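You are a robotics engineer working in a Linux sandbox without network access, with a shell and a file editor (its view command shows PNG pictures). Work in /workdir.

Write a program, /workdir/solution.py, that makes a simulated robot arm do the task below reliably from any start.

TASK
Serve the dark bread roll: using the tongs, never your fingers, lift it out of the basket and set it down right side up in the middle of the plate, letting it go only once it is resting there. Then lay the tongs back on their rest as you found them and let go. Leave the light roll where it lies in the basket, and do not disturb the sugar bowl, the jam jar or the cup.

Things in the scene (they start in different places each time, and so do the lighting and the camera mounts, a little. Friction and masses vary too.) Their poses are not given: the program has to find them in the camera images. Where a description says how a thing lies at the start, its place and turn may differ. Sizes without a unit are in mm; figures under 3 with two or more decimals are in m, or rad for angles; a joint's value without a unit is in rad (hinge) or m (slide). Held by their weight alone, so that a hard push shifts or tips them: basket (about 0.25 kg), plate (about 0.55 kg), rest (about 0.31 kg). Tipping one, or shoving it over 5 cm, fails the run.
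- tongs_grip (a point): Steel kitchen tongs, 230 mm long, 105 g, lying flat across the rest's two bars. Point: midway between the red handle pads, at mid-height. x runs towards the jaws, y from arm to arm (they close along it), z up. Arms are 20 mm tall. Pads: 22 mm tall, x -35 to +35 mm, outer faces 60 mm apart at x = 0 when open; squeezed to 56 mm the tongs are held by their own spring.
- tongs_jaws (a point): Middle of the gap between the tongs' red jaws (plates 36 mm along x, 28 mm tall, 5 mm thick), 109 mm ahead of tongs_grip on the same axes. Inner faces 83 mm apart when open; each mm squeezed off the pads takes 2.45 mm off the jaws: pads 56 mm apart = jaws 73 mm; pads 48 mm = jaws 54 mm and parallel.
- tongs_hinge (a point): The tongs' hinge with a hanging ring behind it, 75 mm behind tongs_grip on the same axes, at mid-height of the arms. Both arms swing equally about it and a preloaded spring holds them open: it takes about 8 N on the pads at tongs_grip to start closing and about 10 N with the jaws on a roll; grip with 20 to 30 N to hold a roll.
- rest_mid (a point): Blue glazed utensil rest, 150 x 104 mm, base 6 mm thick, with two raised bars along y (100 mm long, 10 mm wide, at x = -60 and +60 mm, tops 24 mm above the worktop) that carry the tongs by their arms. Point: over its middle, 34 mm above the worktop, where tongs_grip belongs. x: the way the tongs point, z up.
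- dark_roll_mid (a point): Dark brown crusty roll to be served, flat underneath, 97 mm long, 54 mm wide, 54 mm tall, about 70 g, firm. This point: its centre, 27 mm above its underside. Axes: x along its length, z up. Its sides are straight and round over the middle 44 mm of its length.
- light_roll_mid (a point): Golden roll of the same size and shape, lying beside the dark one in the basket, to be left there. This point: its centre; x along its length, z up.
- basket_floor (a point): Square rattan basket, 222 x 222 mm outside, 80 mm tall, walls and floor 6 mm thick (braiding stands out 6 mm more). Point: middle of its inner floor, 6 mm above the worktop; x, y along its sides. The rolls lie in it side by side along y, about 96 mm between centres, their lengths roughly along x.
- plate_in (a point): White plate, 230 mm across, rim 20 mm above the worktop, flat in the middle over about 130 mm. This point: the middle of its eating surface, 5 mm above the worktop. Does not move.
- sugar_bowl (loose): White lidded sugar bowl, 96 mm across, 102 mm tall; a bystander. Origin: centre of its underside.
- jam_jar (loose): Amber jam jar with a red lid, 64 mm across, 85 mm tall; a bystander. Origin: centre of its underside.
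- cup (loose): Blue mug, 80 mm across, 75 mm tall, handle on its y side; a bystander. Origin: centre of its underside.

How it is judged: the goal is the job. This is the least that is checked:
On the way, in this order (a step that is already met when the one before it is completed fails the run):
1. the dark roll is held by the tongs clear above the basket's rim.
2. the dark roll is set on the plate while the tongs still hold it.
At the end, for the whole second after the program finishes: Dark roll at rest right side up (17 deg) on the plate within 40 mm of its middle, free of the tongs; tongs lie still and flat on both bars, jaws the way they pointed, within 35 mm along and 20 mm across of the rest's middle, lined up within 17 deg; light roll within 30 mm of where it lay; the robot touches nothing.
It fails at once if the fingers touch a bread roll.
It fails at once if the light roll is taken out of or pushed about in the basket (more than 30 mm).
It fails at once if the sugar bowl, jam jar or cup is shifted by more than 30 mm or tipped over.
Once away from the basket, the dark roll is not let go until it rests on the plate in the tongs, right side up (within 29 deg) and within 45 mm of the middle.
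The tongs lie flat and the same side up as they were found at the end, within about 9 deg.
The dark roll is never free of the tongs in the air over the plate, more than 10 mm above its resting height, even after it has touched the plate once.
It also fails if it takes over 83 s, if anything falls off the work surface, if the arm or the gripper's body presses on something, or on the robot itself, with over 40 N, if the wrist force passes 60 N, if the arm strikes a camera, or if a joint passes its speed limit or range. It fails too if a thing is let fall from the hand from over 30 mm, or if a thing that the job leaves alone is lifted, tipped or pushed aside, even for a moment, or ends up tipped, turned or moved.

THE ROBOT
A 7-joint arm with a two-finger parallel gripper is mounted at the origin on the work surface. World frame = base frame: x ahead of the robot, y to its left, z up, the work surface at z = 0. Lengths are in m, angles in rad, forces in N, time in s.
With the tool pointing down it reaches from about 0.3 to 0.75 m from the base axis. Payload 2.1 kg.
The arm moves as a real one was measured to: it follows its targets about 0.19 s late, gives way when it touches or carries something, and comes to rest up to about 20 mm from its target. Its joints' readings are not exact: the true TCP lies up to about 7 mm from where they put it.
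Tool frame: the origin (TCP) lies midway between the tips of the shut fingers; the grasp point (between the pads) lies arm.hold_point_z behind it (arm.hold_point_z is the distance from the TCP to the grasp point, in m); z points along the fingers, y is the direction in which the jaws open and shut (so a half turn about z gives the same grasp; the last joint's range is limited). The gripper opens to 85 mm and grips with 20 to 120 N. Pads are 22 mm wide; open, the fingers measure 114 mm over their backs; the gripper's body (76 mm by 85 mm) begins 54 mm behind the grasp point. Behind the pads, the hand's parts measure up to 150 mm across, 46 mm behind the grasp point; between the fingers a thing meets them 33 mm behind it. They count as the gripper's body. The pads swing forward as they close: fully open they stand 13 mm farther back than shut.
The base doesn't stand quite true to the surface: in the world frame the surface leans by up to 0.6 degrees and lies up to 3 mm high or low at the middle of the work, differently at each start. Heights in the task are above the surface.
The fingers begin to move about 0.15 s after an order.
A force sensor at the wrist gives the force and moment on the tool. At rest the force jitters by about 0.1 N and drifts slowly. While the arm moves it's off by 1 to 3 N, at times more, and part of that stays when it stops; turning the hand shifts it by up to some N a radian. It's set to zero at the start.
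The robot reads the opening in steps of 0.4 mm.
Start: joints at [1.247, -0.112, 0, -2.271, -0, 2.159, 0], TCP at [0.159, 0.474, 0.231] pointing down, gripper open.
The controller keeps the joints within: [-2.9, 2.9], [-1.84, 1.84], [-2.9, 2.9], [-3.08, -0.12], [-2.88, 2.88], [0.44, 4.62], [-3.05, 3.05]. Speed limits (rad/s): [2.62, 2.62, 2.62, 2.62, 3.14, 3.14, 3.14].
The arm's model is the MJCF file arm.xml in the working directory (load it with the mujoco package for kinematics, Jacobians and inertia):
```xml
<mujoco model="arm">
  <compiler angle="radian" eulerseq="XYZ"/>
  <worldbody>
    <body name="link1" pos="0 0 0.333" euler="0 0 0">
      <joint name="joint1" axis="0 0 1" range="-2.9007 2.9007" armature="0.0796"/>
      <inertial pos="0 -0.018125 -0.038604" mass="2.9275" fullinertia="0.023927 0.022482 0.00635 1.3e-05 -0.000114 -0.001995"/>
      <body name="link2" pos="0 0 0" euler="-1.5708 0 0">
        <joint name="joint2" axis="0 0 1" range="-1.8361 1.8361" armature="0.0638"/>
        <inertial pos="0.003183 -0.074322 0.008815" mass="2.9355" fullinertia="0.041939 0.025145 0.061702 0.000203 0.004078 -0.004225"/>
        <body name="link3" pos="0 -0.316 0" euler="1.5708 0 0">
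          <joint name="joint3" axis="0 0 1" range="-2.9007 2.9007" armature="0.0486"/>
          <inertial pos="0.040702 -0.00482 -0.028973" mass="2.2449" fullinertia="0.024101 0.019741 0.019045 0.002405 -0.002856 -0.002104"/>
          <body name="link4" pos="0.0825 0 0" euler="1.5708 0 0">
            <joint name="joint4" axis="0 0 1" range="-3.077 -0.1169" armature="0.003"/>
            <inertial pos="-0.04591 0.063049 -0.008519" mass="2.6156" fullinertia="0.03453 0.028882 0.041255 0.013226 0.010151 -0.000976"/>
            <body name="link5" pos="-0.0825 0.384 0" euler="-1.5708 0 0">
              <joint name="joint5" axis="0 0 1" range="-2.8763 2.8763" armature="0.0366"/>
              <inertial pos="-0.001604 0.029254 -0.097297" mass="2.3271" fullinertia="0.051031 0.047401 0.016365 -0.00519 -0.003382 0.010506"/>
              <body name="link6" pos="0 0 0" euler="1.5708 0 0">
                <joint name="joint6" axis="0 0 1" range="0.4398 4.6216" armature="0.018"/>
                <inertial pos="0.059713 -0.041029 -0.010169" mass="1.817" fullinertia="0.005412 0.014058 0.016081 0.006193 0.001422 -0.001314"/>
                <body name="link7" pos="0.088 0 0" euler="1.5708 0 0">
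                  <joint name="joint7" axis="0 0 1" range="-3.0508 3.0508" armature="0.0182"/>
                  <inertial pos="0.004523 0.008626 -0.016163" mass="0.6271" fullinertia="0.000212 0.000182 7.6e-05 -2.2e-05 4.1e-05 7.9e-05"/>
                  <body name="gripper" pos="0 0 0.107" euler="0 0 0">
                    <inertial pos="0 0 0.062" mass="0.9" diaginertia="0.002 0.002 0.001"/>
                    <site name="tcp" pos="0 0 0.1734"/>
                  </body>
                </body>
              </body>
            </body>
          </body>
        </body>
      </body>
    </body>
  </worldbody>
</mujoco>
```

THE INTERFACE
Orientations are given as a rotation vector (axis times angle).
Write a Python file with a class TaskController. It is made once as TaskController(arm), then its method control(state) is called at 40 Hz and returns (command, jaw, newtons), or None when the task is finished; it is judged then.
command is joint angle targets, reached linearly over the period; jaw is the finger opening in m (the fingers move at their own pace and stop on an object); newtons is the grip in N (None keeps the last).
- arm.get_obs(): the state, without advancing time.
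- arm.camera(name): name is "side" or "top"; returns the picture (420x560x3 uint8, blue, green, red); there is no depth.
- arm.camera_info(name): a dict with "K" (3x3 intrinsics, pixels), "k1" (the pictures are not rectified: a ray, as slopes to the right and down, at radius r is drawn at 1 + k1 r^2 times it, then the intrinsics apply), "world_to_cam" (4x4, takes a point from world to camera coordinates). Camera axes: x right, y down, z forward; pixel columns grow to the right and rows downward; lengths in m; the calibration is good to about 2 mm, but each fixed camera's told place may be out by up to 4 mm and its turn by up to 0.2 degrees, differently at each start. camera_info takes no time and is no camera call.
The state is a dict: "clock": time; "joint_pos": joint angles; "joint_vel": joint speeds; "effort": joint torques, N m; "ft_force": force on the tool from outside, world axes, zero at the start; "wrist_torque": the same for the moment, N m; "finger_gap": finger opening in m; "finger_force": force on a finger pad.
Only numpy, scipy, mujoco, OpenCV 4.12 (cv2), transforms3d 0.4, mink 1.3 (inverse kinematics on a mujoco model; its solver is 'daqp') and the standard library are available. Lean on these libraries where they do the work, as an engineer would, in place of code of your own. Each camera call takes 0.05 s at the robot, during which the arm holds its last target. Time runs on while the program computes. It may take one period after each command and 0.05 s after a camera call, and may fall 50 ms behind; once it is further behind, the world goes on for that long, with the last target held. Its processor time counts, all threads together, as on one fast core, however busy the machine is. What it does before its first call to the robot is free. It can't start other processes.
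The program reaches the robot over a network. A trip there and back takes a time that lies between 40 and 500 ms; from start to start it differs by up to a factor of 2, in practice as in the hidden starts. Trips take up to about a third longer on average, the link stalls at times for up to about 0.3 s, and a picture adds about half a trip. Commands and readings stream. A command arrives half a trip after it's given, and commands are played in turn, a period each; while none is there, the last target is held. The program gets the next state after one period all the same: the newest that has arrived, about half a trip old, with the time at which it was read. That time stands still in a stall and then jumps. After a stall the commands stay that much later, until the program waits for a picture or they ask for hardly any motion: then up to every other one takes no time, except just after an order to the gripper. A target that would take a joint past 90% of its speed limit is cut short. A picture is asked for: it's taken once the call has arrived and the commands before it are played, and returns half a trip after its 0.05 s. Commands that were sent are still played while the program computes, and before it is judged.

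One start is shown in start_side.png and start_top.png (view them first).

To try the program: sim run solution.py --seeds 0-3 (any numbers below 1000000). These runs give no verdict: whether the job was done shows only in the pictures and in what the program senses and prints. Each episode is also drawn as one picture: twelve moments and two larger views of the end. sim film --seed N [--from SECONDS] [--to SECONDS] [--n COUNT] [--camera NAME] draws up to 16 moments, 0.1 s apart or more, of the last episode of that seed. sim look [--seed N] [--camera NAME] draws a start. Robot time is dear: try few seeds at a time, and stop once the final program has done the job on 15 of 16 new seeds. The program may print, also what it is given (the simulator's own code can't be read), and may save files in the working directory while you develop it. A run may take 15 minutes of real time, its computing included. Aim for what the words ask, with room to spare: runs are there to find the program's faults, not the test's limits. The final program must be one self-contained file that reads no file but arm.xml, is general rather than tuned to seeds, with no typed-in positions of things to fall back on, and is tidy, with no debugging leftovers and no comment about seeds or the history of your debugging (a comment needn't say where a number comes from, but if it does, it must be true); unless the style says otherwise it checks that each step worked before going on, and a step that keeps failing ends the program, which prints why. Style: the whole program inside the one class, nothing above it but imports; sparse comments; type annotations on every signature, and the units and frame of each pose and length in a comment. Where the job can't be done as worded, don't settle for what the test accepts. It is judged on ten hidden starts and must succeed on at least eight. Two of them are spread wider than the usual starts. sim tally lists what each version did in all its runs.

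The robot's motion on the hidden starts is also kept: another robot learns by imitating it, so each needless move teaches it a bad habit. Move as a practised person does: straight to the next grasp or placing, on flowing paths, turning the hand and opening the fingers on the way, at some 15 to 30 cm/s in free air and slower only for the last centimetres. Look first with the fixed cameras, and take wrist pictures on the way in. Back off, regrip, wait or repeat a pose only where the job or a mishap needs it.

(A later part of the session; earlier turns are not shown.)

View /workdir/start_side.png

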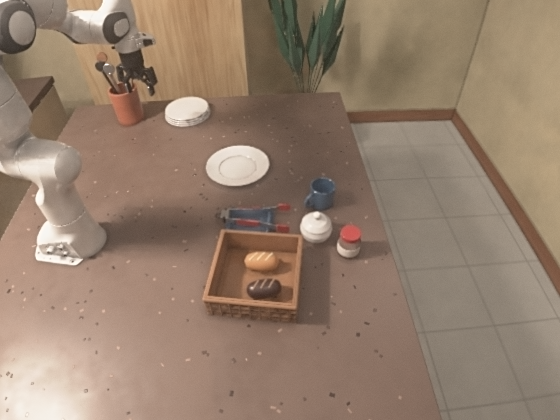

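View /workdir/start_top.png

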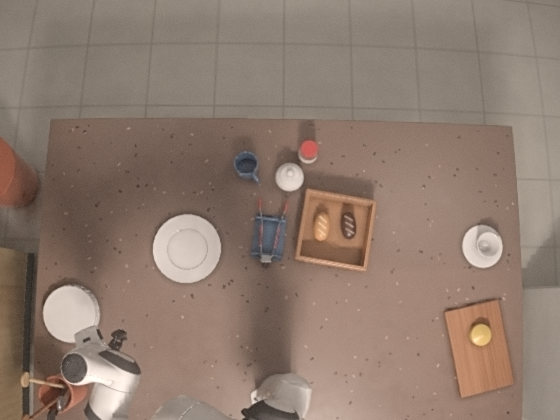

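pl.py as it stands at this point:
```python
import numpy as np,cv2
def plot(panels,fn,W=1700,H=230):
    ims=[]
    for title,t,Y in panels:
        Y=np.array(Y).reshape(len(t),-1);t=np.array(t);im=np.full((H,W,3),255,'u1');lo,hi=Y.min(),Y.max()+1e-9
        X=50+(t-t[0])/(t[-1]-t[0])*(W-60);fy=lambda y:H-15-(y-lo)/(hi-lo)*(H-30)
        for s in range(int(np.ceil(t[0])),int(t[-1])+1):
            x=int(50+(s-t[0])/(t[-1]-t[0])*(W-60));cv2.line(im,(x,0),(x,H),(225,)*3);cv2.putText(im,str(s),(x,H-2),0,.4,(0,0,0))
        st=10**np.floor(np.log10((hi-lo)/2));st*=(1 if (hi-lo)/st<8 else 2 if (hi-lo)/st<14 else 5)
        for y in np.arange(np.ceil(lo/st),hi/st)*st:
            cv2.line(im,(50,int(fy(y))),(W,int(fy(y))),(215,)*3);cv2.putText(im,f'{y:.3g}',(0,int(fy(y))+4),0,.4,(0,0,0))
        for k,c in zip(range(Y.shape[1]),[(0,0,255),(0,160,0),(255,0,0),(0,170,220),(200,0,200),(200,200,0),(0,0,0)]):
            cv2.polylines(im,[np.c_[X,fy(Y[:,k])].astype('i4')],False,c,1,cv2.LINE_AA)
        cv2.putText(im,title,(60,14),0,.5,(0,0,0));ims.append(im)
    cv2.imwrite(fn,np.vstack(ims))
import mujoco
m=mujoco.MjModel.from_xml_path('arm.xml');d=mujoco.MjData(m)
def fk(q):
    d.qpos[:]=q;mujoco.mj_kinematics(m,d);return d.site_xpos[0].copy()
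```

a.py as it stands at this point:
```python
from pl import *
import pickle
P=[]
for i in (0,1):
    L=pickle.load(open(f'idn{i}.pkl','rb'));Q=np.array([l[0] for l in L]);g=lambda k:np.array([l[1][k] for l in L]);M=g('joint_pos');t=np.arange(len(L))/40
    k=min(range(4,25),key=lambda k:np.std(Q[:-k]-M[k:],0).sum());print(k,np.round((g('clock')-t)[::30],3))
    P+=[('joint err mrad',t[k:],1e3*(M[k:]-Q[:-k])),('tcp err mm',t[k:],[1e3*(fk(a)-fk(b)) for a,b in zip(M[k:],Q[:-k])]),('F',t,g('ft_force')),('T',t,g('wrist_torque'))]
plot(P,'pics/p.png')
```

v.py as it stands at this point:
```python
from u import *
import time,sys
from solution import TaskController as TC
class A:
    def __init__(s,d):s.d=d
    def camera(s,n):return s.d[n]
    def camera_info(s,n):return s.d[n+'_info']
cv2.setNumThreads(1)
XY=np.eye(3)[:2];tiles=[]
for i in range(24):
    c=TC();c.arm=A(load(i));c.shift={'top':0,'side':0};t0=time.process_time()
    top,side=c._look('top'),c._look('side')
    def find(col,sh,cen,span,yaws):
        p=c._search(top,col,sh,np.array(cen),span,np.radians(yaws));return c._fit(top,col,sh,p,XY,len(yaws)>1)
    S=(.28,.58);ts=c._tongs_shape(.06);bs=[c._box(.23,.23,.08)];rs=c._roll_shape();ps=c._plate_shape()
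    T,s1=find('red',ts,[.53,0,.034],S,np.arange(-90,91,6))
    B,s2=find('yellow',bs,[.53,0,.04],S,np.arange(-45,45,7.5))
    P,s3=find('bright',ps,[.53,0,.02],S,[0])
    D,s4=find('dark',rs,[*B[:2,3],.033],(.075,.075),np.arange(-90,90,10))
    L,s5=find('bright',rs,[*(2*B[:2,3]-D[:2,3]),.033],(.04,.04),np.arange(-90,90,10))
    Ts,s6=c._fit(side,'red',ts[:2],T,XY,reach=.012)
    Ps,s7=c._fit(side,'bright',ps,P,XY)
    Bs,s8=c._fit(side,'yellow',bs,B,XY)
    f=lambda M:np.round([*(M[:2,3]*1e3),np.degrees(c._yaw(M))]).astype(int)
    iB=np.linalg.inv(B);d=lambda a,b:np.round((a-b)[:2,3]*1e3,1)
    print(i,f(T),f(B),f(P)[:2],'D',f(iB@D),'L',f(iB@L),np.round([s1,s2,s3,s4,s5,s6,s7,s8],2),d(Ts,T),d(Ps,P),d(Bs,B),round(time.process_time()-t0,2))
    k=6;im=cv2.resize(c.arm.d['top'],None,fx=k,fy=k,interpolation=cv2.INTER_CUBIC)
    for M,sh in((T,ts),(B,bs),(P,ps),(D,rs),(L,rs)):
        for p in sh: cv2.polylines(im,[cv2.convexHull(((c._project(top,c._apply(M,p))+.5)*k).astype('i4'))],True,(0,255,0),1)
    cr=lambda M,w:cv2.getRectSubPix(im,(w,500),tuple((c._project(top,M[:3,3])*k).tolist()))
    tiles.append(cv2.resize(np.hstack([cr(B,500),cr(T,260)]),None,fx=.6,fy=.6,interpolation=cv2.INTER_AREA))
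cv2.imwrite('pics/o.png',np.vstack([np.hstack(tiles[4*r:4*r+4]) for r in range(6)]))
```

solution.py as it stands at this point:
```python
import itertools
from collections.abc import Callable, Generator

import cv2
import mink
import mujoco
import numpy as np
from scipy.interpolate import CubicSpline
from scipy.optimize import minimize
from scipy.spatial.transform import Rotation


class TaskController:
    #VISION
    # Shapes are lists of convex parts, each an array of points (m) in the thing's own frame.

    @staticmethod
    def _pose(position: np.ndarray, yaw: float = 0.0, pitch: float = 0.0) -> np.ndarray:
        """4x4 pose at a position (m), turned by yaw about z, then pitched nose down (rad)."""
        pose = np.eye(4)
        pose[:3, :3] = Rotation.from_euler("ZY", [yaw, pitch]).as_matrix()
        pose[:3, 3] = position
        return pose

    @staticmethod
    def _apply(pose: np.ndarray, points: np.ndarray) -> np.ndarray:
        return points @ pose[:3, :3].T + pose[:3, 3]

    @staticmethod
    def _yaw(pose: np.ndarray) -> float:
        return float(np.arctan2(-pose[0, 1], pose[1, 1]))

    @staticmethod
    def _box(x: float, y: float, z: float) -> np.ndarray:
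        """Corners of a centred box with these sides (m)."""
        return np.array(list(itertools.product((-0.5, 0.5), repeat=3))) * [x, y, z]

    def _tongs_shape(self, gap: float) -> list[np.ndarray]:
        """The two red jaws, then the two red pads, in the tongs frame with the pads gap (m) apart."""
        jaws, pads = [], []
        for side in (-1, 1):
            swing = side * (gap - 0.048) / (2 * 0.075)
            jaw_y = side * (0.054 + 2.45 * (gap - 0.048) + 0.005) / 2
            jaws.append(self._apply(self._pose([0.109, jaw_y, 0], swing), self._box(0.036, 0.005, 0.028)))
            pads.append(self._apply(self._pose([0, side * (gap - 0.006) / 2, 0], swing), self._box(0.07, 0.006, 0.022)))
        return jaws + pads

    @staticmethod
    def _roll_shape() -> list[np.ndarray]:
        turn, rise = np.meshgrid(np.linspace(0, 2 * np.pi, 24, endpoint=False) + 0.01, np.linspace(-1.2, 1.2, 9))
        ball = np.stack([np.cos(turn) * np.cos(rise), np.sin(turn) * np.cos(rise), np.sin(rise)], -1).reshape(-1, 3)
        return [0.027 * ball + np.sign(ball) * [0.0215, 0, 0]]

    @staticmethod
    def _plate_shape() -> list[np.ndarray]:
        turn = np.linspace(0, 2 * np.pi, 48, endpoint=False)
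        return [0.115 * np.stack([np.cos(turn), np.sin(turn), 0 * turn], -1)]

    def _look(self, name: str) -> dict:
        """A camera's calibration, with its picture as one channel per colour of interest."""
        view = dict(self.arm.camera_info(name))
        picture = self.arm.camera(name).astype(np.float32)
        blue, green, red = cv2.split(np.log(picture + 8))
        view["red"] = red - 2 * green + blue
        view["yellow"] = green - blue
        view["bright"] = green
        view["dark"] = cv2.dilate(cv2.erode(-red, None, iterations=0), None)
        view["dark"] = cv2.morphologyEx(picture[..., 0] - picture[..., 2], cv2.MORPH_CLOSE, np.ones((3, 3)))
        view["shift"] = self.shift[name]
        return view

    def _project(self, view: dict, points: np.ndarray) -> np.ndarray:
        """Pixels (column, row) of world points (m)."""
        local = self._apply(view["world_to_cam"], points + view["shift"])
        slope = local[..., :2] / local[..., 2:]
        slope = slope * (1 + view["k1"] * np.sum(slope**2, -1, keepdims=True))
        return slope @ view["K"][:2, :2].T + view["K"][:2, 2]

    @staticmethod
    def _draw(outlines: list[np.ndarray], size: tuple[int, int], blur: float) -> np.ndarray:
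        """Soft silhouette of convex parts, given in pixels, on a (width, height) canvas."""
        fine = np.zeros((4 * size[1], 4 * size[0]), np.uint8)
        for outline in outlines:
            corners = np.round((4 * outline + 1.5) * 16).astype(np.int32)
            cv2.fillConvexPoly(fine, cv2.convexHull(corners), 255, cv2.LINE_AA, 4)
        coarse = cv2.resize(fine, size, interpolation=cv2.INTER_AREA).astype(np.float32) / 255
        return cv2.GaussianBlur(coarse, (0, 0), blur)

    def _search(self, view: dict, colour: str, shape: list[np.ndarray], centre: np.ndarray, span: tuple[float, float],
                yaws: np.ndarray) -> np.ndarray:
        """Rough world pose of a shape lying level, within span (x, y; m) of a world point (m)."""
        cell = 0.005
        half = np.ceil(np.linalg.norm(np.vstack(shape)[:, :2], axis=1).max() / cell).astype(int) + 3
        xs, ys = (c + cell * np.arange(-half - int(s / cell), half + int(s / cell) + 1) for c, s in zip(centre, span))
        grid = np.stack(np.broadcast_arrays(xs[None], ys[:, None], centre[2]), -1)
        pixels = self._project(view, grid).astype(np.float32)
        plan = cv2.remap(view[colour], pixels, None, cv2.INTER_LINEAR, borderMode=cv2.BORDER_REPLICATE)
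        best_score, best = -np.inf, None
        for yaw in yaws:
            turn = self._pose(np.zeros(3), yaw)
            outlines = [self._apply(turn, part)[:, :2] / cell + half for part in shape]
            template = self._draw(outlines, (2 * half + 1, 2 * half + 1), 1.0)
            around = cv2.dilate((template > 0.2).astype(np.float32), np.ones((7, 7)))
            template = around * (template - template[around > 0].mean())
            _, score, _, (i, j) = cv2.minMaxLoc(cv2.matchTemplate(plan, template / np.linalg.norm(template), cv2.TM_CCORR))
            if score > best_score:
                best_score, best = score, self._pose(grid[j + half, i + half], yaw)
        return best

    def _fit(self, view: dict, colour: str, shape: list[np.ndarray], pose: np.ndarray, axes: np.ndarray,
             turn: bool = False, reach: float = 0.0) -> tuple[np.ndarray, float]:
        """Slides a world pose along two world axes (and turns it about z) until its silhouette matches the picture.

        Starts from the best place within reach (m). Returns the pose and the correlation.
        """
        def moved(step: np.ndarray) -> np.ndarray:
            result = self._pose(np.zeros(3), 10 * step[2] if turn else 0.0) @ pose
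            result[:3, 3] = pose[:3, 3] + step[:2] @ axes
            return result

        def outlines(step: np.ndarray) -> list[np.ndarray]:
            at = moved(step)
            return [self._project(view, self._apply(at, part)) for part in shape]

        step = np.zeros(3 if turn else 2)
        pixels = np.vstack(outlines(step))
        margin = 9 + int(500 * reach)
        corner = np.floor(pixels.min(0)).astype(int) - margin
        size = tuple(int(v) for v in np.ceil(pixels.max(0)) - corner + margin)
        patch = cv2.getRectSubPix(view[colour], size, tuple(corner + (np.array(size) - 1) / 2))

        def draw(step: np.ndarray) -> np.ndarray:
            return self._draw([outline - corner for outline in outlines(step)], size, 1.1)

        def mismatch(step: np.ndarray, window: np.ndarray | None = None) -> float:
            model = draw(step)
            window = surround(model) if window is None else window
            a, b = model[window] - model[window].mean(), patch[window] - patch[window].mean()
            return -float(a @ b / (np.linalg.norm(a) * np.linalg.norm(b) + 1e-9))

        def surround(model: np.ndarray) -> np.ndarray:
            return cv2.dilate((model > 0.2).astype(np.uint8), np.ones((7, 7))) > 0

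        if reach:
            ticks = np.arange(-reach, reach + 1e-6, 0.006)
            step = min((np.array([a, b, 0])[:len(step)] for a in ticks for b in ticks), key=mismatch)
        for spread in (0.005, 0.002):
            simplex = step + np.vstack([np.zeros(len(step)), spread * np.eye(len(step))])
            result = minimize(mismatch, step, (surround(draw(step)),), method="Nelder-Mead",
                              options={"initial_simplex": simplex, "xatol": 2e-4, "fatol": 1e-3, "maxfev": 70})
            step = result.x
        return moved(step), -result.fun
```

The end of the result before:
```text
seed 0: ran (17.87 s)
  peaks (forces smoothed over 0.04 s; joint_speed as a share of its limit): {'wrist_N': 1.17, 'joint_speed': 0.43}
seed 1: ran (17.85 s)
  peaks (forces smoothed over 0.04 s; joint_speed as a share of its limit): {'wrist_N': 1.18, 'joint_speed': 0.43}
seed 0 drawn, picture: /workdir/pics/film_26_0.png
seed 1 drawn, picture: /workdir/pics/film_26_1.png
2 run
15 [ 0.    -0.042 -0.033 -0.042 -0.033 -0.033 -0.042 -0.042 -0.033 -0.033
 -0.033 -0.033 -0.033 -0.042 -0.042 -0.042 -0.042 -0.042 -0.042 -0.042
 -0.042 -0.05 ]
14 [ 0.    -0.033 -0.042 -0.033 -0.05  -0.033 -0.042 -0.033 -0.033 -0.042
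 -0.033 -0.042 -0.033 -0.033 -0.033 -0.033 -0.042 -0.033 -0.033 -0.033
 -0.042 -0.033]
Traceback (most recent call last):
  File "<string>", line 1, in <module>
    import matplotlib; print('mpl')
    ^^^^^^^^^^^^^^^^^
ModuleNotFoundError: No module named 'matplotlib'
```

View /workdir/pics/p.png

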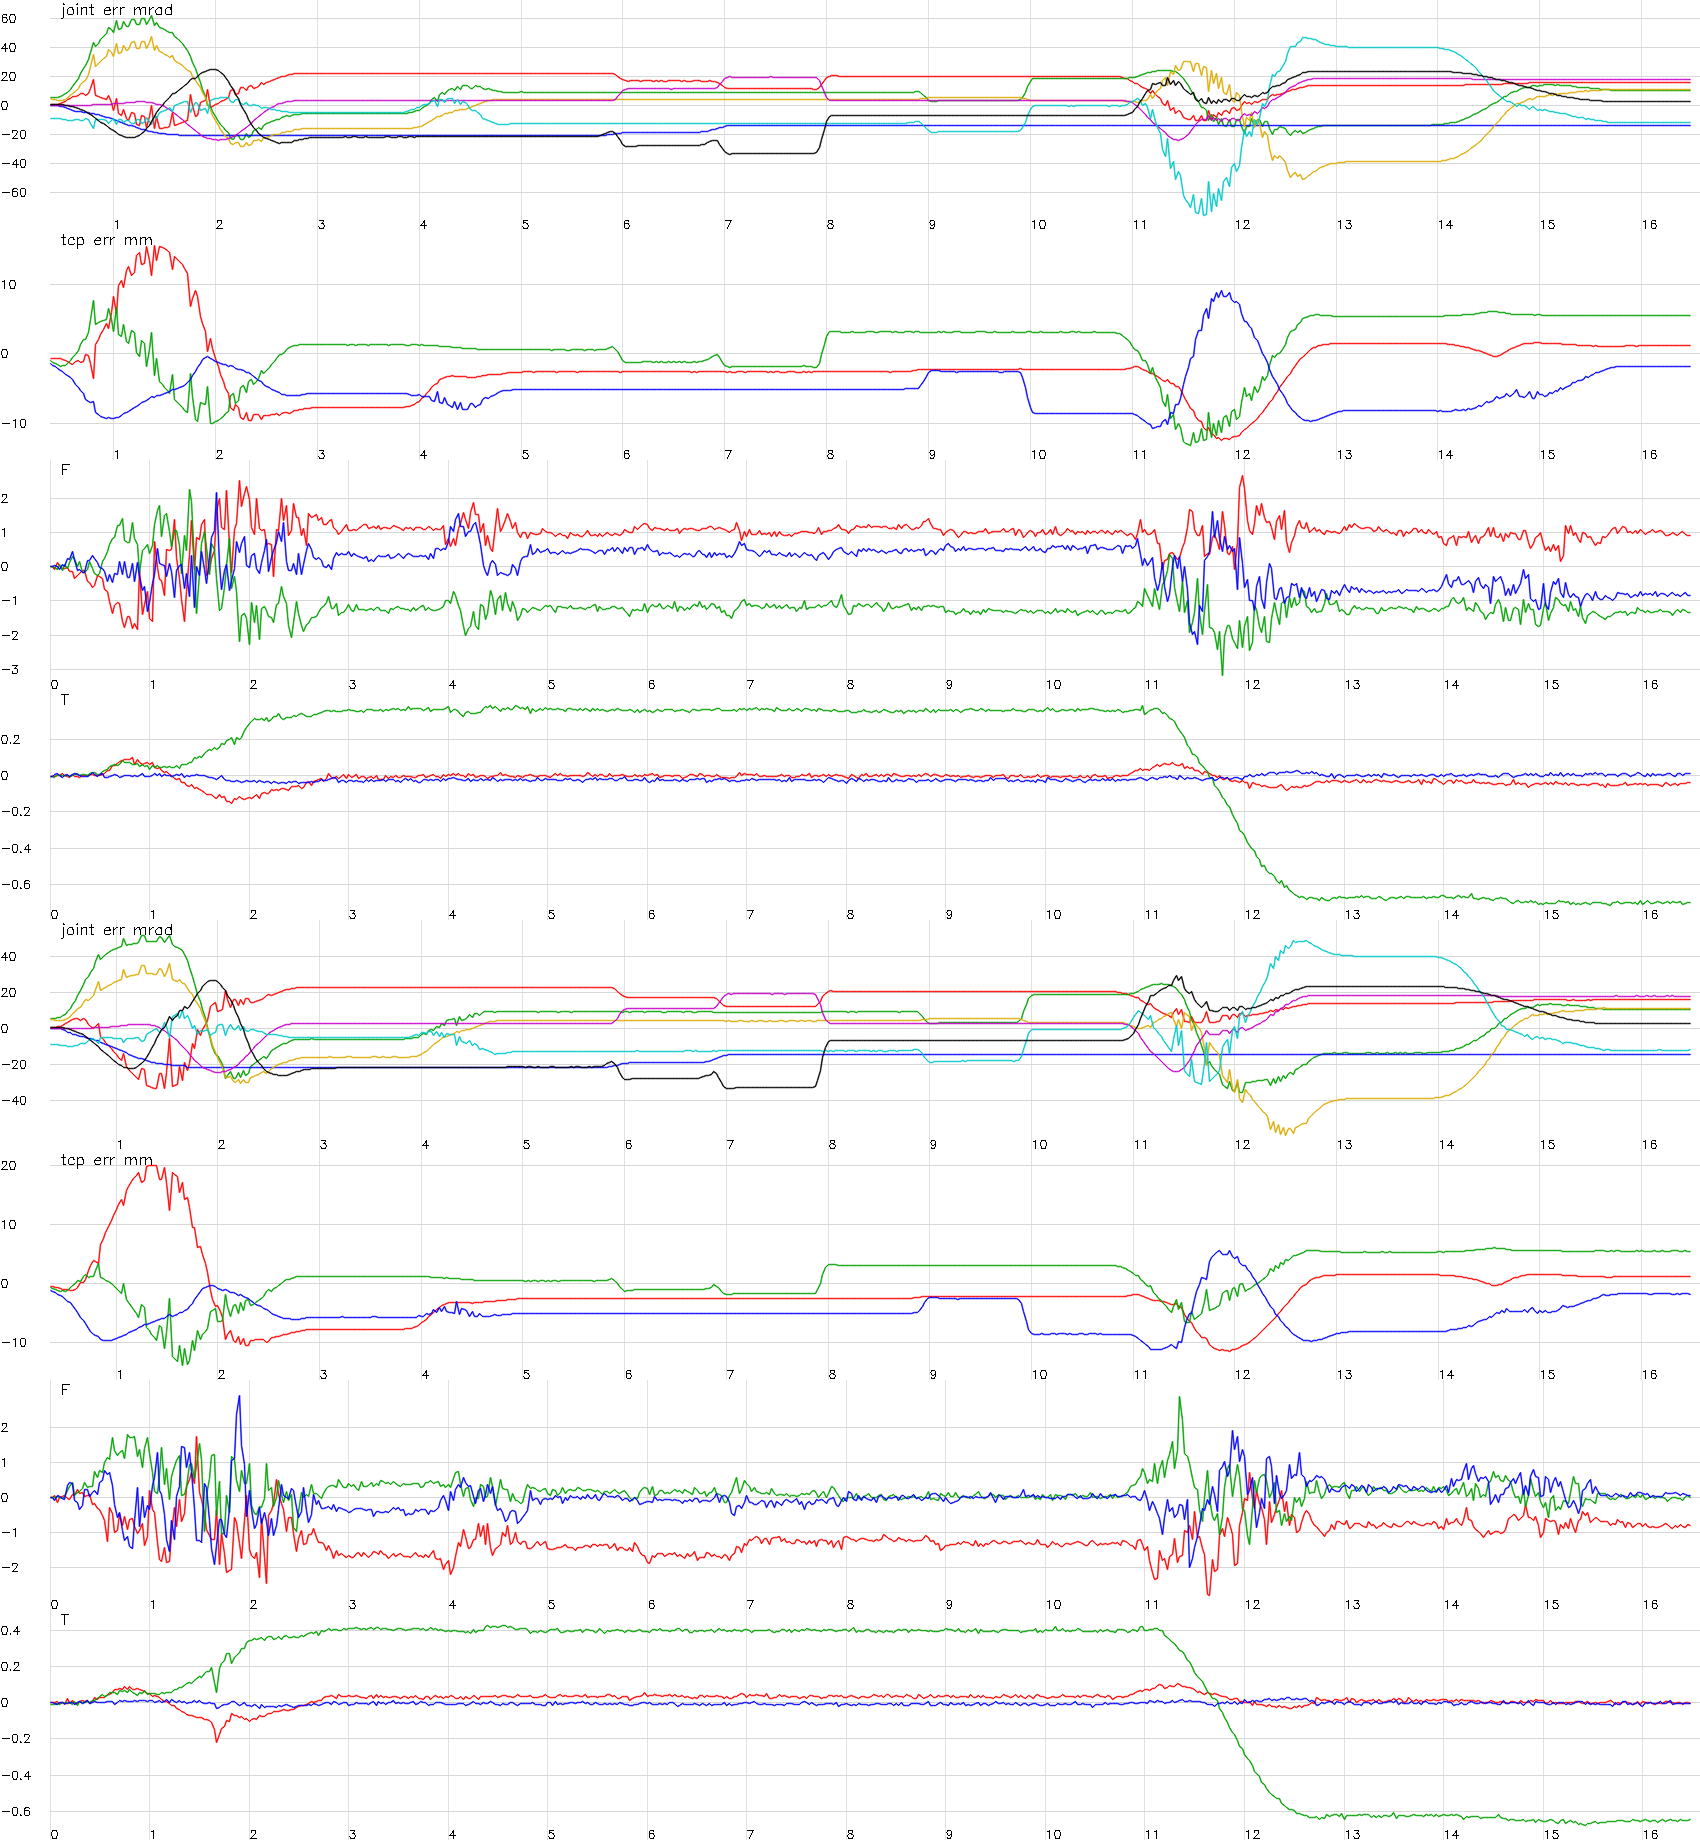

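```bash
cd /workdir; cat > a.py <<'E'
from pl import *
import pickle
np.set_printoptions(precision=2,suppress=True,linewidth=150)
L=pickle.load(open('idn1.pkl','rb'));Q=np.array([l[0] for l in L]);g=lambda k:np.array([l[1][k] for l in L]);M=g('joint_pos');t=np.arange(len(L))/40;E=g('effort');V=g('joint_vel');c=g('clock')
G=[];Js=[]
for q in M:
    d.qpos[:]=q;d.qvel[:]=0;mujoco.mj_forward(m,d);G.append(d.qfrc_bias.copy());J=np.zeros((6,7));mujoco.mj_jacSite(m,d,J[:3],J[3:],0);Js.append(J)
G=np.array(G);Js=np.array(Js);tau=E-G
plot([('effort-g',t,tau),('v',t,V)],'pics/p.png',H=400)
for dl in (.05,.075,.1,.125,.15,.2):
    Qi=np.array([np.interp(c-dl,t,Q[:,j]) for j in range(7)]).T;e=Qi-M
    A=[]
    for J,ee,v in zip(Js,e,V):
        A.append(np.c_[np.diag(ee),J[:3].T@J[:3]@ee,J[3:].T@J[3:]@ee,-np.diag(v),-J[:3].T@J[:3]@v,-J[3:].T@J[3:]@v,np.eye(7)])
    A=np.vstack(A);x=np.linalg.lstsq(A,tau.ravel(),rcond=None)[0];print(dl,np.std(A@x-tau.ravel()),np.std(tau),x)
E
python a.py
```

View /workdir/pics/p.png

```text
0.05 0.2858899649366685 0.9777628662591183 [ 20.35  24.27  47.59  14.81  38.03  17.75  15.75 143.42   3.36   5.24   4.55 -11.55   4.29   6.04   3.     2.82  24.82   1.16  -0.52  -0.5   -0.14
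   0.45   0.16   0.11   0.06]
0.075 0.25312786713482205 0.9777628662591183 [ 31.32  27.93  48.61  18.99  38.4   20.26  16.05 163.82   4.27   6.86   5.25 -15.96   5.18   5.49   3.16   2.7   25.7    1.28  -0.3   -0.4   -0.13
   0.37   0.16   0.07   0.05]
0.1 0.22463776507305797 0.9777628662591183 [ 43.98  32.35  49.92  23.14  38.13  22.15  16.3  185.33   5.04   8.22   5.99 -21.42   5.85   4.76   3.06   2.51  25.86   1.33  -0.05  -0.28  -0.13
   0.28   0.16   0.04   0.04]
0.125 0.21381944435418376 0.9777628662591183 [ 51.23  37.44  51.93  26.45  37.32  23.    16.43 204.81   5.74   8.12   6.7  -27.51   6.1    3.92   2.68   2.26  24.74   1.3    0.09  -0.17  -0.14
   0.21   0.16   0.01   0.04]
0.15 0.22966255579062225 0.9777628662591183 [ 45.08  42.7   55.2   28.26  36.28  22.83  16.4  216.28   6.46   5.95   7.22 -33.6    5.81   3.06   2.11   1.94  21.68   1.24  -0.    -0.08  -0.18
   0.16   0.15  -0.01   0.03]
0.2 0.2979847561087627 0.9777628662591183 [ 11.02  48.53  63.1   27.08  34.42  21.17  16.13 212.11   7.52   0.89   6.56 -43.04   4.04   1.28   0.87   1.18  11.74   0.93  -0.61  -0.03  -0.31
   0.17   0.12  -0.01   0.02]
```

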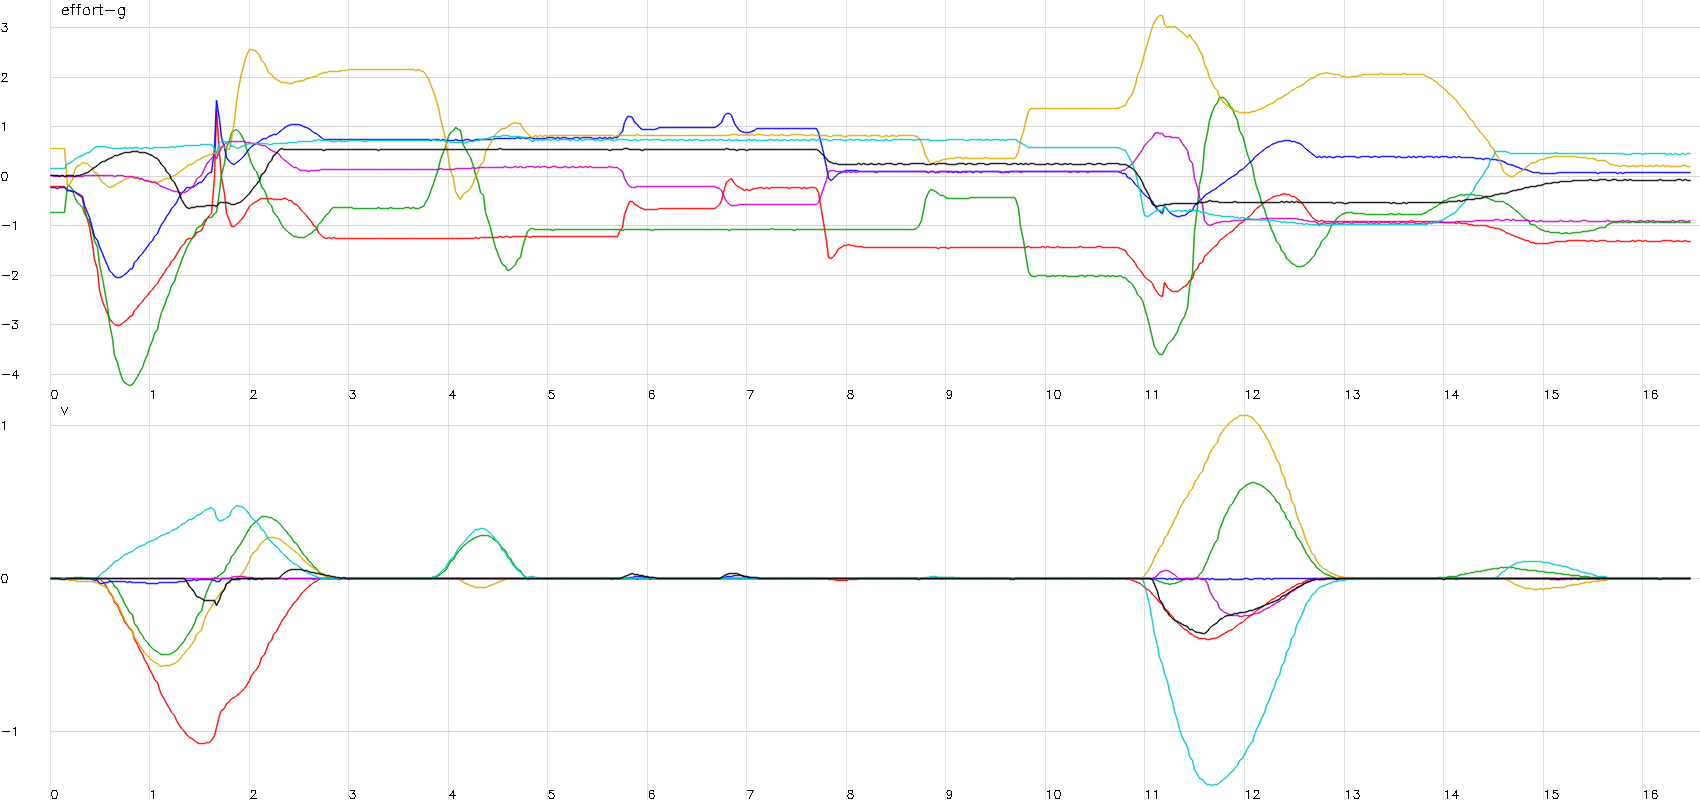

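```bash
cd /workdir; cat > a.py <<'E'
from pl import *
import pickle
from scipy.signal import savgol_filter
np.set_printoptions(precision=2,suppress=True,linewidth=170)
AA=[];bb=[];A2=[];b2=[]
for i in (0,1):
  L=pickle.load(open(f'idn{i}.pkl','rb'));Q=np.array([l[0] for l in L]);g=lambda k:np.array([l[1][k] for l in L]);M=g('joint_pos');t=np.arange(len(L))/40;E=g('effort');V=g('joint_vel');c=g('clock')
  u,ix=np.unique(c,return_index=True);Acc=savgol_filter(np.array([np.interp(t,u,V[ix,j]) for j in range(7)]).T,7,2,deriv=1,delta=.025,axis=0);Acc=np.array([np.interp(c,t,Acc[:,j]) for j in range(7)]).T
  G=[];Js=[];I=[]
  for q,v,a in zip(M,V,Acc):
    d.qpos[:]=q;d.qvel[:]=v;mujoco.mj_forward(m,d);G.append(d.qfrc_bias.copy());J=np.zeros((6,7));mujoco.mj_jacSite(m,d,J[:3],J[3:],0);Js.append(J);r=np.zeros(7);mujoco.mj_mulM(m,d,r,a);I.append(r)
  G=np.array(G);Js=np.array(Js);tau=E-G;I=np.array(I)
  for back in (0,.1,.1734):
   for dl in (.1,.125,.15,.175):
    Qi=np.array([np.interp(c-dl,t,Q[:,j]) for j in range(7)]).T;e=Qi-M;A=[];b=[]
    for q,J,ee,v,tt,ta in zip(M,Js,e,V,t,tau):
        if tt<3:continue
        d.qpos[:]=q;mujoco.mj_forward(m,d);J=J.copy();mujoco.mj_jac(m,d,J[:3],J[3:],d.site_xpos[0]-back*d.site_xmat[0].reshape(3,3)[:,2],8)
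        A.append(np.c_[np.diag(ee),J[:3].T@J[:3]@ee,J[3:].T@J[3:]@ee,-np.diag(v),-J[:3].T@J[:3]@v,-J[3:].T@J[3:]@v,Js[0][2]*0+J[2]]);b.append(ta)
    A=np.vstack(A);b=np.ravel(b);x=np.linalg.lstsq(A,b,rcond=None)[0];print(back,dl,np.std(A@x-b).round(3),x)
  for j in range(7):
    k=abs(V[:,j])>.02
    if k.sum()>5:
        A=np.c_[np.sign(V[k,j]),V[k,j],np.ones(k.sum())];y=(tau-I)[k,j];x=np.linalg.lstsq(A,y,rcond=None)[0];print(j,k.sum(),(V[k,j]>0).sum(),x,np.std(A@x-y))
E
python a.py
```

```text
0 0.1 0.162 [ 56.28  36.7   34.89  34.21  27.67  20.72  18.01 222.07   3.31  10.14   7.15  -8.34   8.56   2.44   2.25   2.82  31.81   1.32   0.33]
0 0.125 0.149 [ 55.31  41.16  36.47  34.31  26.85  21.56  18.11 244.77   3.84   8.48   7.64  -6.81   7.64   1.83   1.93   2.47  30.37   1.23   0.11]
0 0.15 0.161 [ 54.41  45.03  37.55  32.36  25.95  21.81  18.24 262.39   4.12   6.82   7.85  -5.95   6.23   1.25   1.53   2.09  27.25   1.01  -0.06]
0 0.175 0.19 [ 53.73  47.74  38.07  29.3   25.1   21.65  18.41 273.69   4.16   5.19   7.68  -6.11   4.66   0.7    1.11   1.69  22.65   0.66  -0.16]
0.1 0.1 0.124 [ 53.52  29.89  36.55  29.33  31.59  22.81  15.11 280.35   8.01   9.66   6.22  -5.13   7.47   3.5    2.89   2.44  39.3    1.73   0.35]
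0.1 0.125 0.086 [ 52.    33.92  38.85  29.19  31.01  23.85  14.77 315.66   9.07   8.06   6.89  -1.88   6.63   2.89   2.56   2.07  38.19   1.58   0.09]
0.1 0.15 0.087 [ 50.52  37.82  40.69  27.18  30.24  24.15  14.49 345.65   9.84   6.48   7.37   0.63   5.35   2.26   2.11   1.7   34.84   1.27  -0.13]
0.1 0.175 0.122 [ 49.3   41.    41.9   24.18  29.43  23.96  14.31 367.66  10.28   4.94   7.55   1.76   3.91   1.65   1.63   1.32  29.34   0.82  -0.29]
0.1734 0.1 0.124 [ 53.44  24.28  35.71  26.83  35.01  23.88  13.43 312.91  10.71   9.65   5.45  -4.43   6.95   4.12   3.3    2.23  42.92   2.14   0.43]
0.1734 0.125 0.067 [ 51.6   27.22  38.39  26.5   34.72  25.09  12.78 359.51  12.18   8.07   6.15   0.03   6.11   3.48   2.99   1.84  42.61   1.95   0.15]
0.1734 0.15 0.04 [ 49.73  30.29  40.7   24.41  34.19  25.41  12.16 401.58  13.38   6.49   6.77   3.8    4.87   2.8    2.52   1.46  39.69   1.59  -0.11]
0.1734 0.175 0.08 [ 48.1   33.02  42.4   21.4   33.53  25.12  11.68 434.9   14.21   4.97   7.18   6.01   3.48   2.11   2.     1.09  34.04   1.06  -0.3 ]
0 152 0 [ 0.81 -0.41 -0.81] 0.08581274767142091
1 226 178 [ 0.97  0.23 -1.73] 0.1874414350341197
2 27 3 [ 0.7  -3.73  0.23] 0.05451219596927082
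3 215 111 [ 0.92 -0.05  1.1 ] 0.0711678343078116
4 48 7 [ 0.87 -0.36 -0.12] 0.020333722891554842
5 238 162 [ 0.76 -0.07 -0.13] 0.10235828430720115
6 112 31 [ 0.55 -0.11 -0.01] 0.020607850315863766
0 0.1 0.163 [ 42.97  31.27  48.3   36.49  26.74  18.71  15.24 225.43   7.74   8.19   5.9   -6.08   9.19   2.92   2.08   2.58  33.46   2.05   0.16]
0 0.125 0.154 [ 41.94  35.04  49.81  37.34  26.11  19.58  15.11 247.21   8.52   6.83   6.37  -4.65   8.41   2.38   1.8    2.24  31.94   1.94  -0.06]
0 0.15 0.17 [ 41.04  38.24  50.8   35.88  25.39  19.8   15.06 263.48   8.99   5.49   6.56  -3.97   7.04   1.82   1.43   1.89  28.71   1.68  -0.22]
0 0.175 0.201 [ 40.44  40.24  51.19  33.01  24.72  19.55  15.1  272.82   9.18   4.19   6.4   -4.44   5.41   1.29   1.02   1.52  23.97   1.28  -0.32]
0.1 0.1 0.123 [ 40.37  24.17  49.75  31.53  30.61  20.78  12.41 283.5   12.29   7.72   4.88  -3.34   8.05   4.     2.74   2.2   41.28   2.44   0.19]
0.1 0.125 0.094 [ 38.83  27.46  51.96  32.15  30.17  21.84  11.85 317.77  13.58   6.43   5.51  -0.21   7.34   3.43   2.46   1.83  40.16   2.28  -0.07]
0.1 0.15 0.103 [ 37.39  30.63  53.7   30.66  29.55  22.11  11.39 346.36  14.54   5.17   5.97   2.15   6.1    2.83   2.03   1.47  36.77   1.94  -0.29]
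0.1 0.175 0.141 [ 36.28  33.08  54.76  27.9   28.89  21.79  11.08 366.19  15.11   3.96   6.15   2.99   4.62   2.22   1.55   1.13  31.18   1.44  -0.44]
0.1734 0.1 0.121 [ 40.45  18.44  48.75  29.    34.02  21.84  10.84 314.42  14.79   7.72   4.05  -3.12   7.48   4.63   3.17   1.99  44.85   2.84   0.28]
0.1734 0.125 0.075 [ 38.63  20.63  51.31  29.41  33.86  23.09   9.99 359.63  16.47   6.45   4.7    1.15   6.79   4.03   2.91   1.6   44.58   2.63  -0.01]
0.1734 0.15 0.068 [ 36.82  22.93  53.5   27.85  33.44  23.38   9.2  400.16  17.84   5.2    5.28   4.76   5.59   3.37   2.46   1.23  41.71   2.24  -0.26]
0.1734 0.175 0.107 [ 35.31  24.9   55.06  25.12  32.89  22.96   8.58 431.25  18.8    4.01   5.68   6.69   4.18   2.67   1.94   0.89  36.08   1.69  -0.45]
0 153 0 [ 0.71 -0.19 -0.71] 0.12724328080472963
1 225 177 [ 0.94  0.22 -1.54] 0.21463524210620494
2 30 2 [ 0.33 17.44  0.3 ] 0.1699509993814536
3 213 111 [ 0.93 -0.1   1.18] 0.08569455296346454
4 50 8 [ 0.86 -0.32 -0.11] 0.015161081976751619
5 238 161 [ 0.76 -0.07 -0.12] 0.09859861057329274
6 111 32 [ 0.55 -0.1  -0.01] 0.021094929071994357
```

```bash
cd /workdir; python - <<'E'
s=open('solution.py').read()
s=s.replace('''        view["dark"] = cv2.dilate(cv2.erode(-red, None, iterations=0), None)
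        view["dark"] = cv2.morphologyEx(picture[..., 0] - picture[..., 2], cv2.MORPH_CLOSE, np.ones((3, 3)))
''','''        view["blue"] = blue - red
        crust = cv2.morphologyEx(picture[..., 2], cv2.MORPH_OPEN, np.ones((3, 3)))
        view["dark"] = cv2.morphologyEx(blue - red, cv2.MORPH_CLOSE, np.ones((3, 3))) - 0.3 * np.log(crust + 8)
        view["golden"] = green - 1.5 * view["red"]
''')
open('solution.py','w').write(s)
s=open('v.py').read()
s=s.replace("T,s1=find('red',ts,[.53,0,.034],S,np.arange(-90,91,6))","Rs,s0=find('blue',[c._box(.15,.104,.012)],[.53,0,.012],S,np.arange(-90,90,10));T,s1=find('red',ts,[*Rs[:2,3],.034],(.02,.02),np.degrees(c._yaw(Rs))+np.array([-6,0,6,174,180,186]))")
s=s.replace("find('bright',rs","find('golden',rs").replace("d(Ts,T),d(Ps,P),d(Bs,B)","f(np.linalg.inv(Rs)@T),round(s0,2),'clr',min(int(1e3*np.linalg.norm(np.maximum(abs(c._apply(iB@T,np.array([x,0,0]))[:2])-.117,0))) for x in(-.05,-.03,0)),'r',int(1e3*np.hypot(*D[:2,3]))")
open('v.py','w').write(s)
E
OMP_NUM_THREADS=1 python v.py
```

View /workdir/pics/o.png

```text
0 [596 -72 -10] [564 221 -23] [ 517 -328] D [22 52  9] L [-18 -43   3] [0.84 0.65 0.96 0.92 0.83 0.97 0.95 0.67] [-3  3  1] 0.87 clr 142 r 658 0.26
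1 [487  -3   8] [ 526 -328   25] [439 392] D [ 11 -50  -2] L [-15  43  -7] [0.76 0.68 0.95 0.93 0.79 0.94 0.94 0.61] [-3  3  3] 0.87 clr 193 r 668 0.28
2 [569 -15  -5] [562 224 -16] [ 621 -287] D [ -3 -55   3] L [ 1 44  3] [0.8  0.66 0.97 0.86 0.82 0.95 0.96 0.66] [ 0  2 -1] 0.9 clr 111 r 571 0.24
3 [492  36  -9] [ 534 -203    8] [550 344] D [-23  47  -3] L [  4 -45  13] [0.88 0.65 0.95 0.88 0.77 0.94 0.95 0.6 ] [4 2 2] 0.87 clr 125 r 529 0.25
4 [668 139 138] [555 240 -29] [ 579 -384] D [ 19 -40  -8] L [ 0 46  0] [0.21 0.67 0.96 0.9  0.84 0.5  0.96 0.66] [-40  -7 166] 0.66 clr 30 r 586 0.28
5 [576 -17   2] [ 417 -324   -1] [555 302] D [22 51 -6] L [ 15 -43   0] [0.85 0.6  0.88 0.93 0.78 0.95 0.87 0.57] [-3  3  1] 0.86 clr 188 r 517 0.24
6 [480 107   4] [613 344  18] [ 463 -333] D [ 14 -58  -3] L [ -9  36 -17] [0.85 0.63 0.93 0.86 0.84 0.97 0.94 0.64] [-3  3  3] 0.86 clr 107 r 708 0.26
7 [520  93  -9] [ 514 -166    7] [506 416] D [-14  47  -4] L [ -7 -43  31] [0.85 0.69 0.95 0.86 0.75 0.97 0.95 0.6 ] [-3 -2 -2] 0.87 clr 138 r 509 0.24
8 [491 -54   7] [626 218 -11] [ 561 -269] D [-3 45  0] L [ -4 -46   0] [0.84 0.69 0.96 0.87 0.82 0.97 0.97 0.68] [-3 -6 -3] 0.85 clr 175 r 684 0.24
9 [548  18  -3] [ 610 -287   -8] [482 325] D [ 17 -49  -7] L [ 0 47  0] [0.84 0.61 0.91 0.87 0.86 0.96 0.91 0.62] [4 6 3] 0.9 clr 173 r 705 0.25
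10 [ 554 -116   -6] [532 173 -19] [ 605 -338] D [-19 -47 -21] L [10 45 -8] [0.92 0.69 0.95 0.91 0.85 0.96 0.95 0.68] [ 5 -2  1] 0.9 clr 149 r 517 0.25
11 [512 -31  11] [484 369   4] [ 388 -326] D [-20 -50   2] L [-2 50 10] [0.83 0.64 0.94 0.85 0.83 0.95 0.93 0.66] [-3 -3 -1] 0.89 clr 283 r 565 0.22
12 [548   3   1] [ 433 -222   12] [559 334] D [ 16  46 -10] L [-13 -48  -1] [0.71 0.67 0.94 0.9  0.84 0.95 0.94 0.63] [ 3  0 -2] 0.89 clr 85 r 471 0.21
13 [582 114  -4] [ 400 -218    2] [622 314] D [ 22  53 -13] L [ -3 -41   5] [0.88 0.64 0.91 0.86 0.77 0.95 0.91 0.59] [3 5 2] 0.86 clr 215 r 451 0.2
14 [557 153   0] [ 460 -191   22] [482 378] D [ 0 59 -2] L [ -8 -41  -9] [0.81 0.66 0.87 0.85 0.73 0.96 0.84 0.61] [5 4 1] 0.83 clr 192 r 459 0.21
15 [564 -15  -2] [641 197 -19] [ 628 -329] D [  7 -44  22] L [ 4 54  4] [0.82 0.72 0.95 0.92 0.8  0.93 0.91 0.64] [ 4 -1  2] 0.89 clr 109 r 651 0.2
16 [475  51   8] [ 586 -282    6] [412 375] D [-11  42  -1] L [ -1 -44   3] [0.77 0.65 0.9  0.88 0.82 0.95 0.9  0.55] [-1 -1 -2] 0.87 clr 225 r 619 0.21
17 [554 -21  -6] [438 214 -18] [ 457 -266] D [-8 36 25] L [ 17 -50   0] [0.86 0.7  0.94 0.9  0.89 0.97 0.95 0.65] [0 6 2] 0.88 clr 82 r 508 0.21
18 [532  -7  -6] [ 544 -221   -1] [446 227] D [-13 -41   1] L [-19  49   3] [0.82 0.56 0.93 0.86 0.9  0.84 0.94 0.57] [0 4 3] 0.9 clr 96 r 591 0.22
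19 [547   4  -8] [ 515 -239  -11] [407 312] D [ -4 -46  -7] L [10 40 -4] [0.81 0.7  0.94 0.91 0.79 0.95 0.94 0.61] [-4  4  2] 0.91 clr 124 r 576 0.22
20 [491  34   1] [ 594 -406   -6] [619 218] D [-13  50  -9] L [-18 -51   5] [0.8  0.73 0.95 0.88 0.81 0.93 0.93 0.54] [0 2 1] 0.9 clr 311 r 685 0.21
21 [594  82  -3] [533 364 -16] [ 573 -353] D [ 7 52 13] L [-16 -43  -9] [0.85 0.73 0.95 0.81 0.83 0.97 0.94 0.64] [ 4 -2 -2] 0.89 clr 139 r 690 0.22
22 [544  97  -2] [ 575 -183   33] [583 312] D [-21 -54  -1] L [ -3  34 -30] [0.81 0.67 0.94 0.86 0.72 0.97 0.97 0.7 ] [-2  0  0] 0.88 clr 135 r 634 0.21
23 [513  49  -9] [653 276  -2] [ 593 -187] D [-31 -38 -19] L [ 9 47  2] [0.84 0.65 0.95 0.84 0.85 0.97 0.95 0.67] [1 7 3] 0.88 clr 114 r 666 0.21
```

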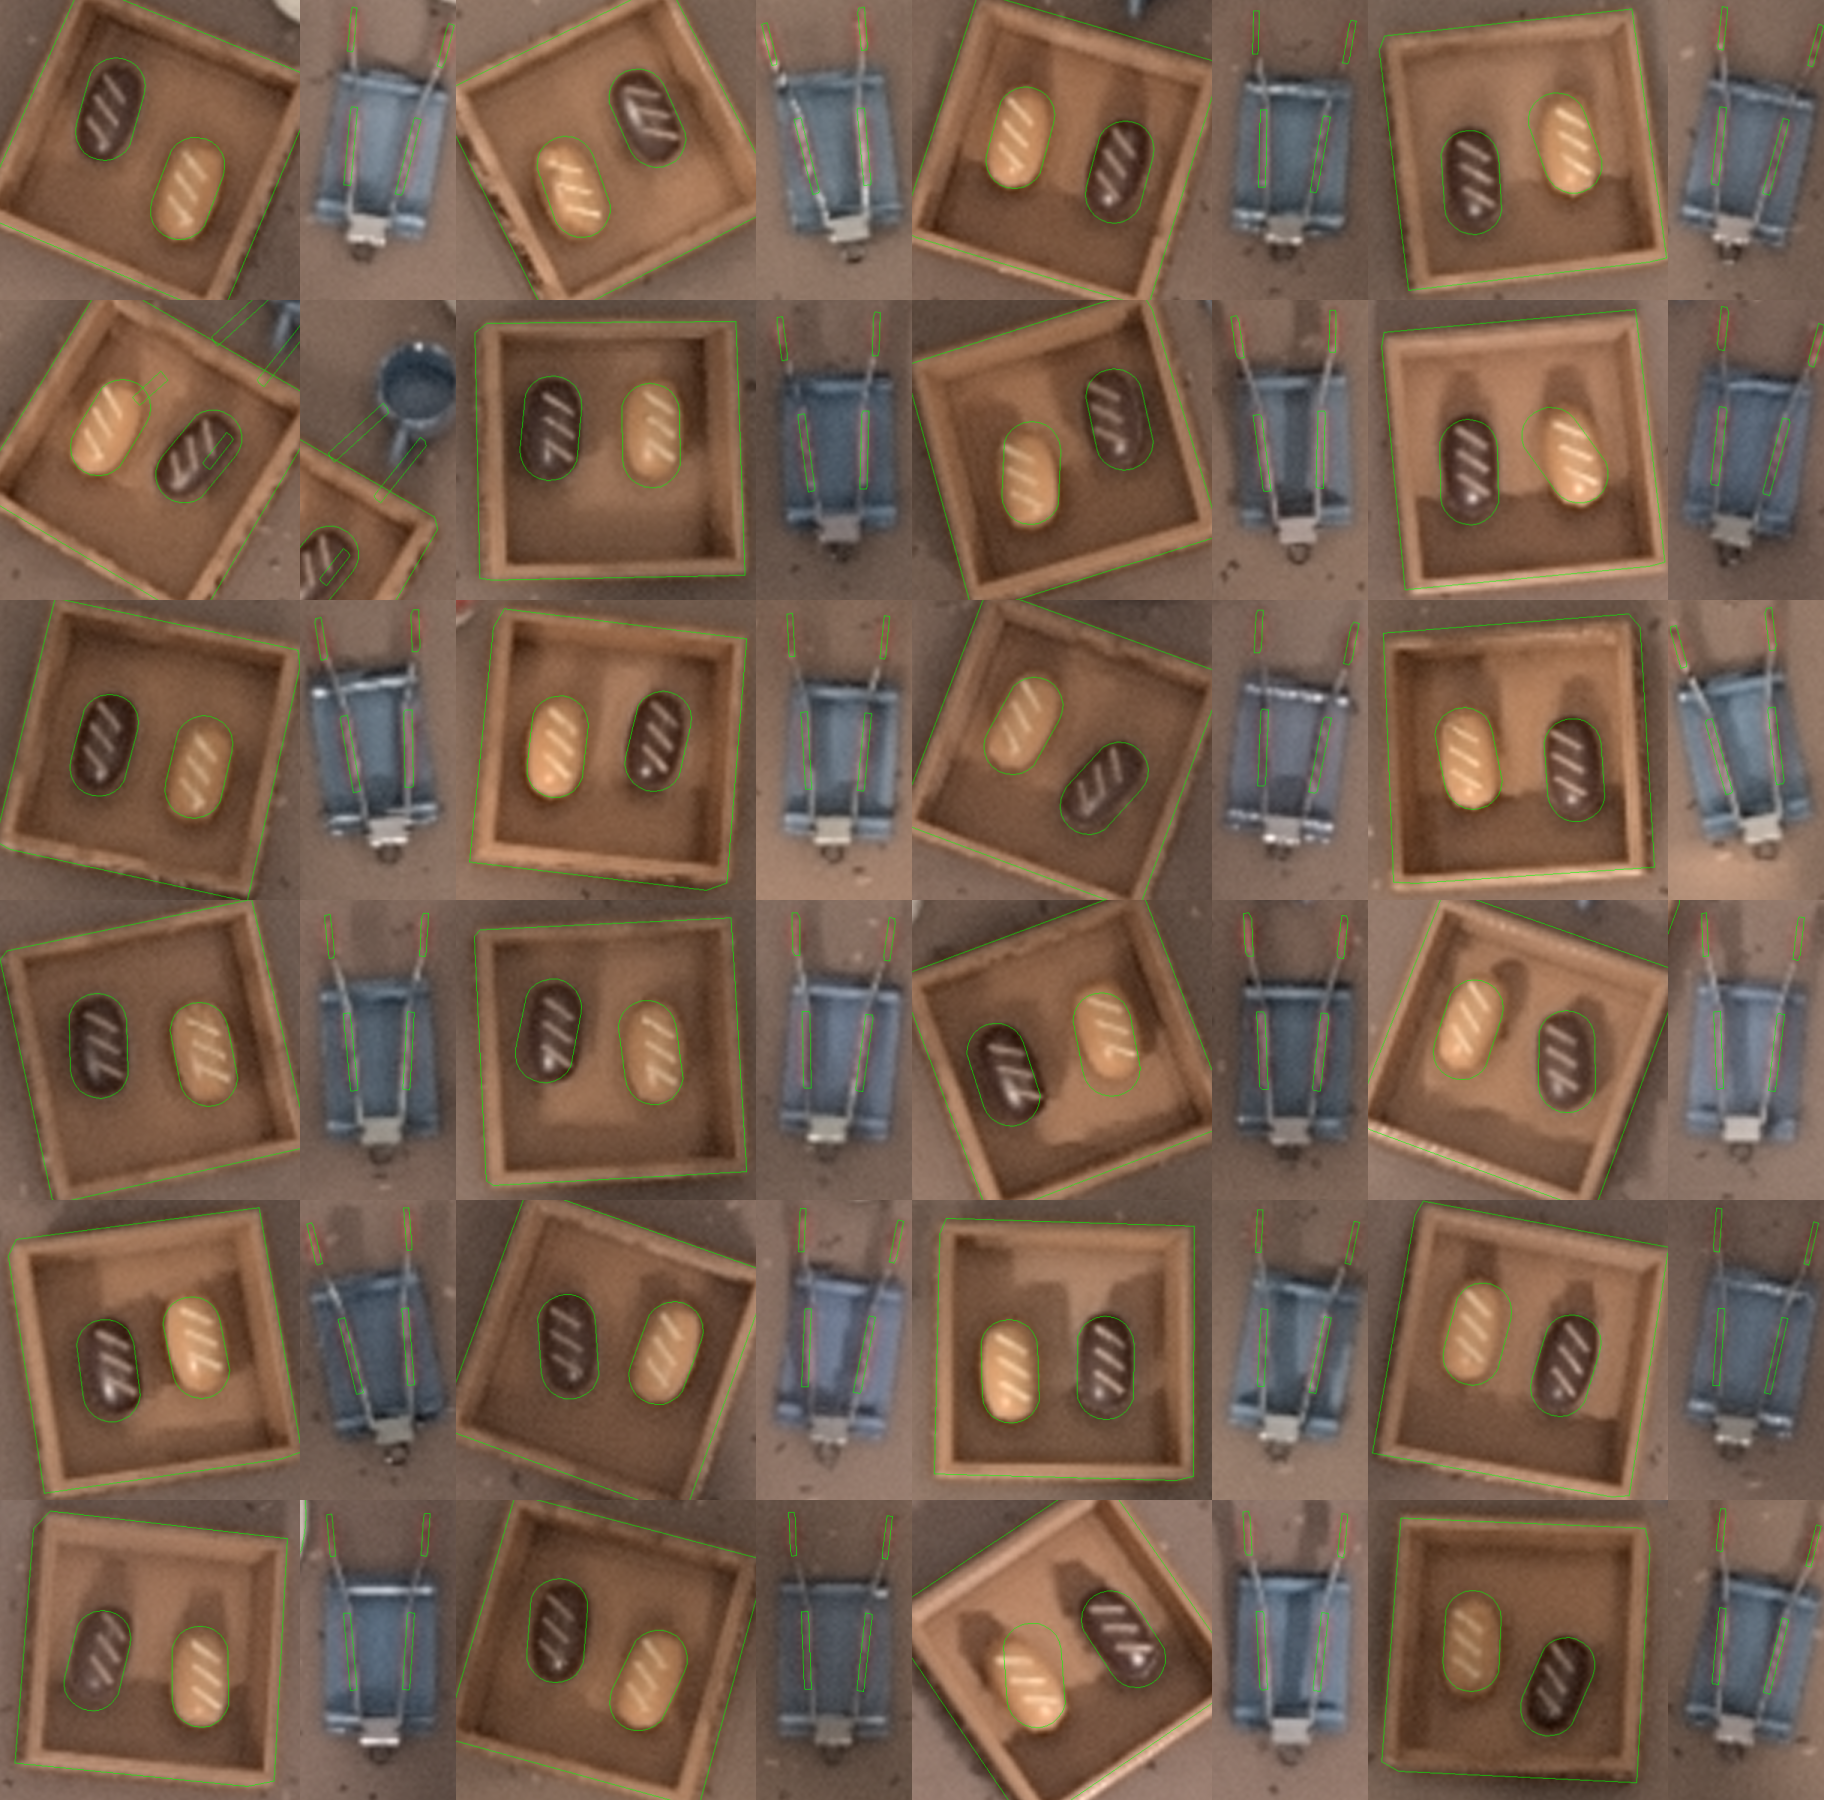

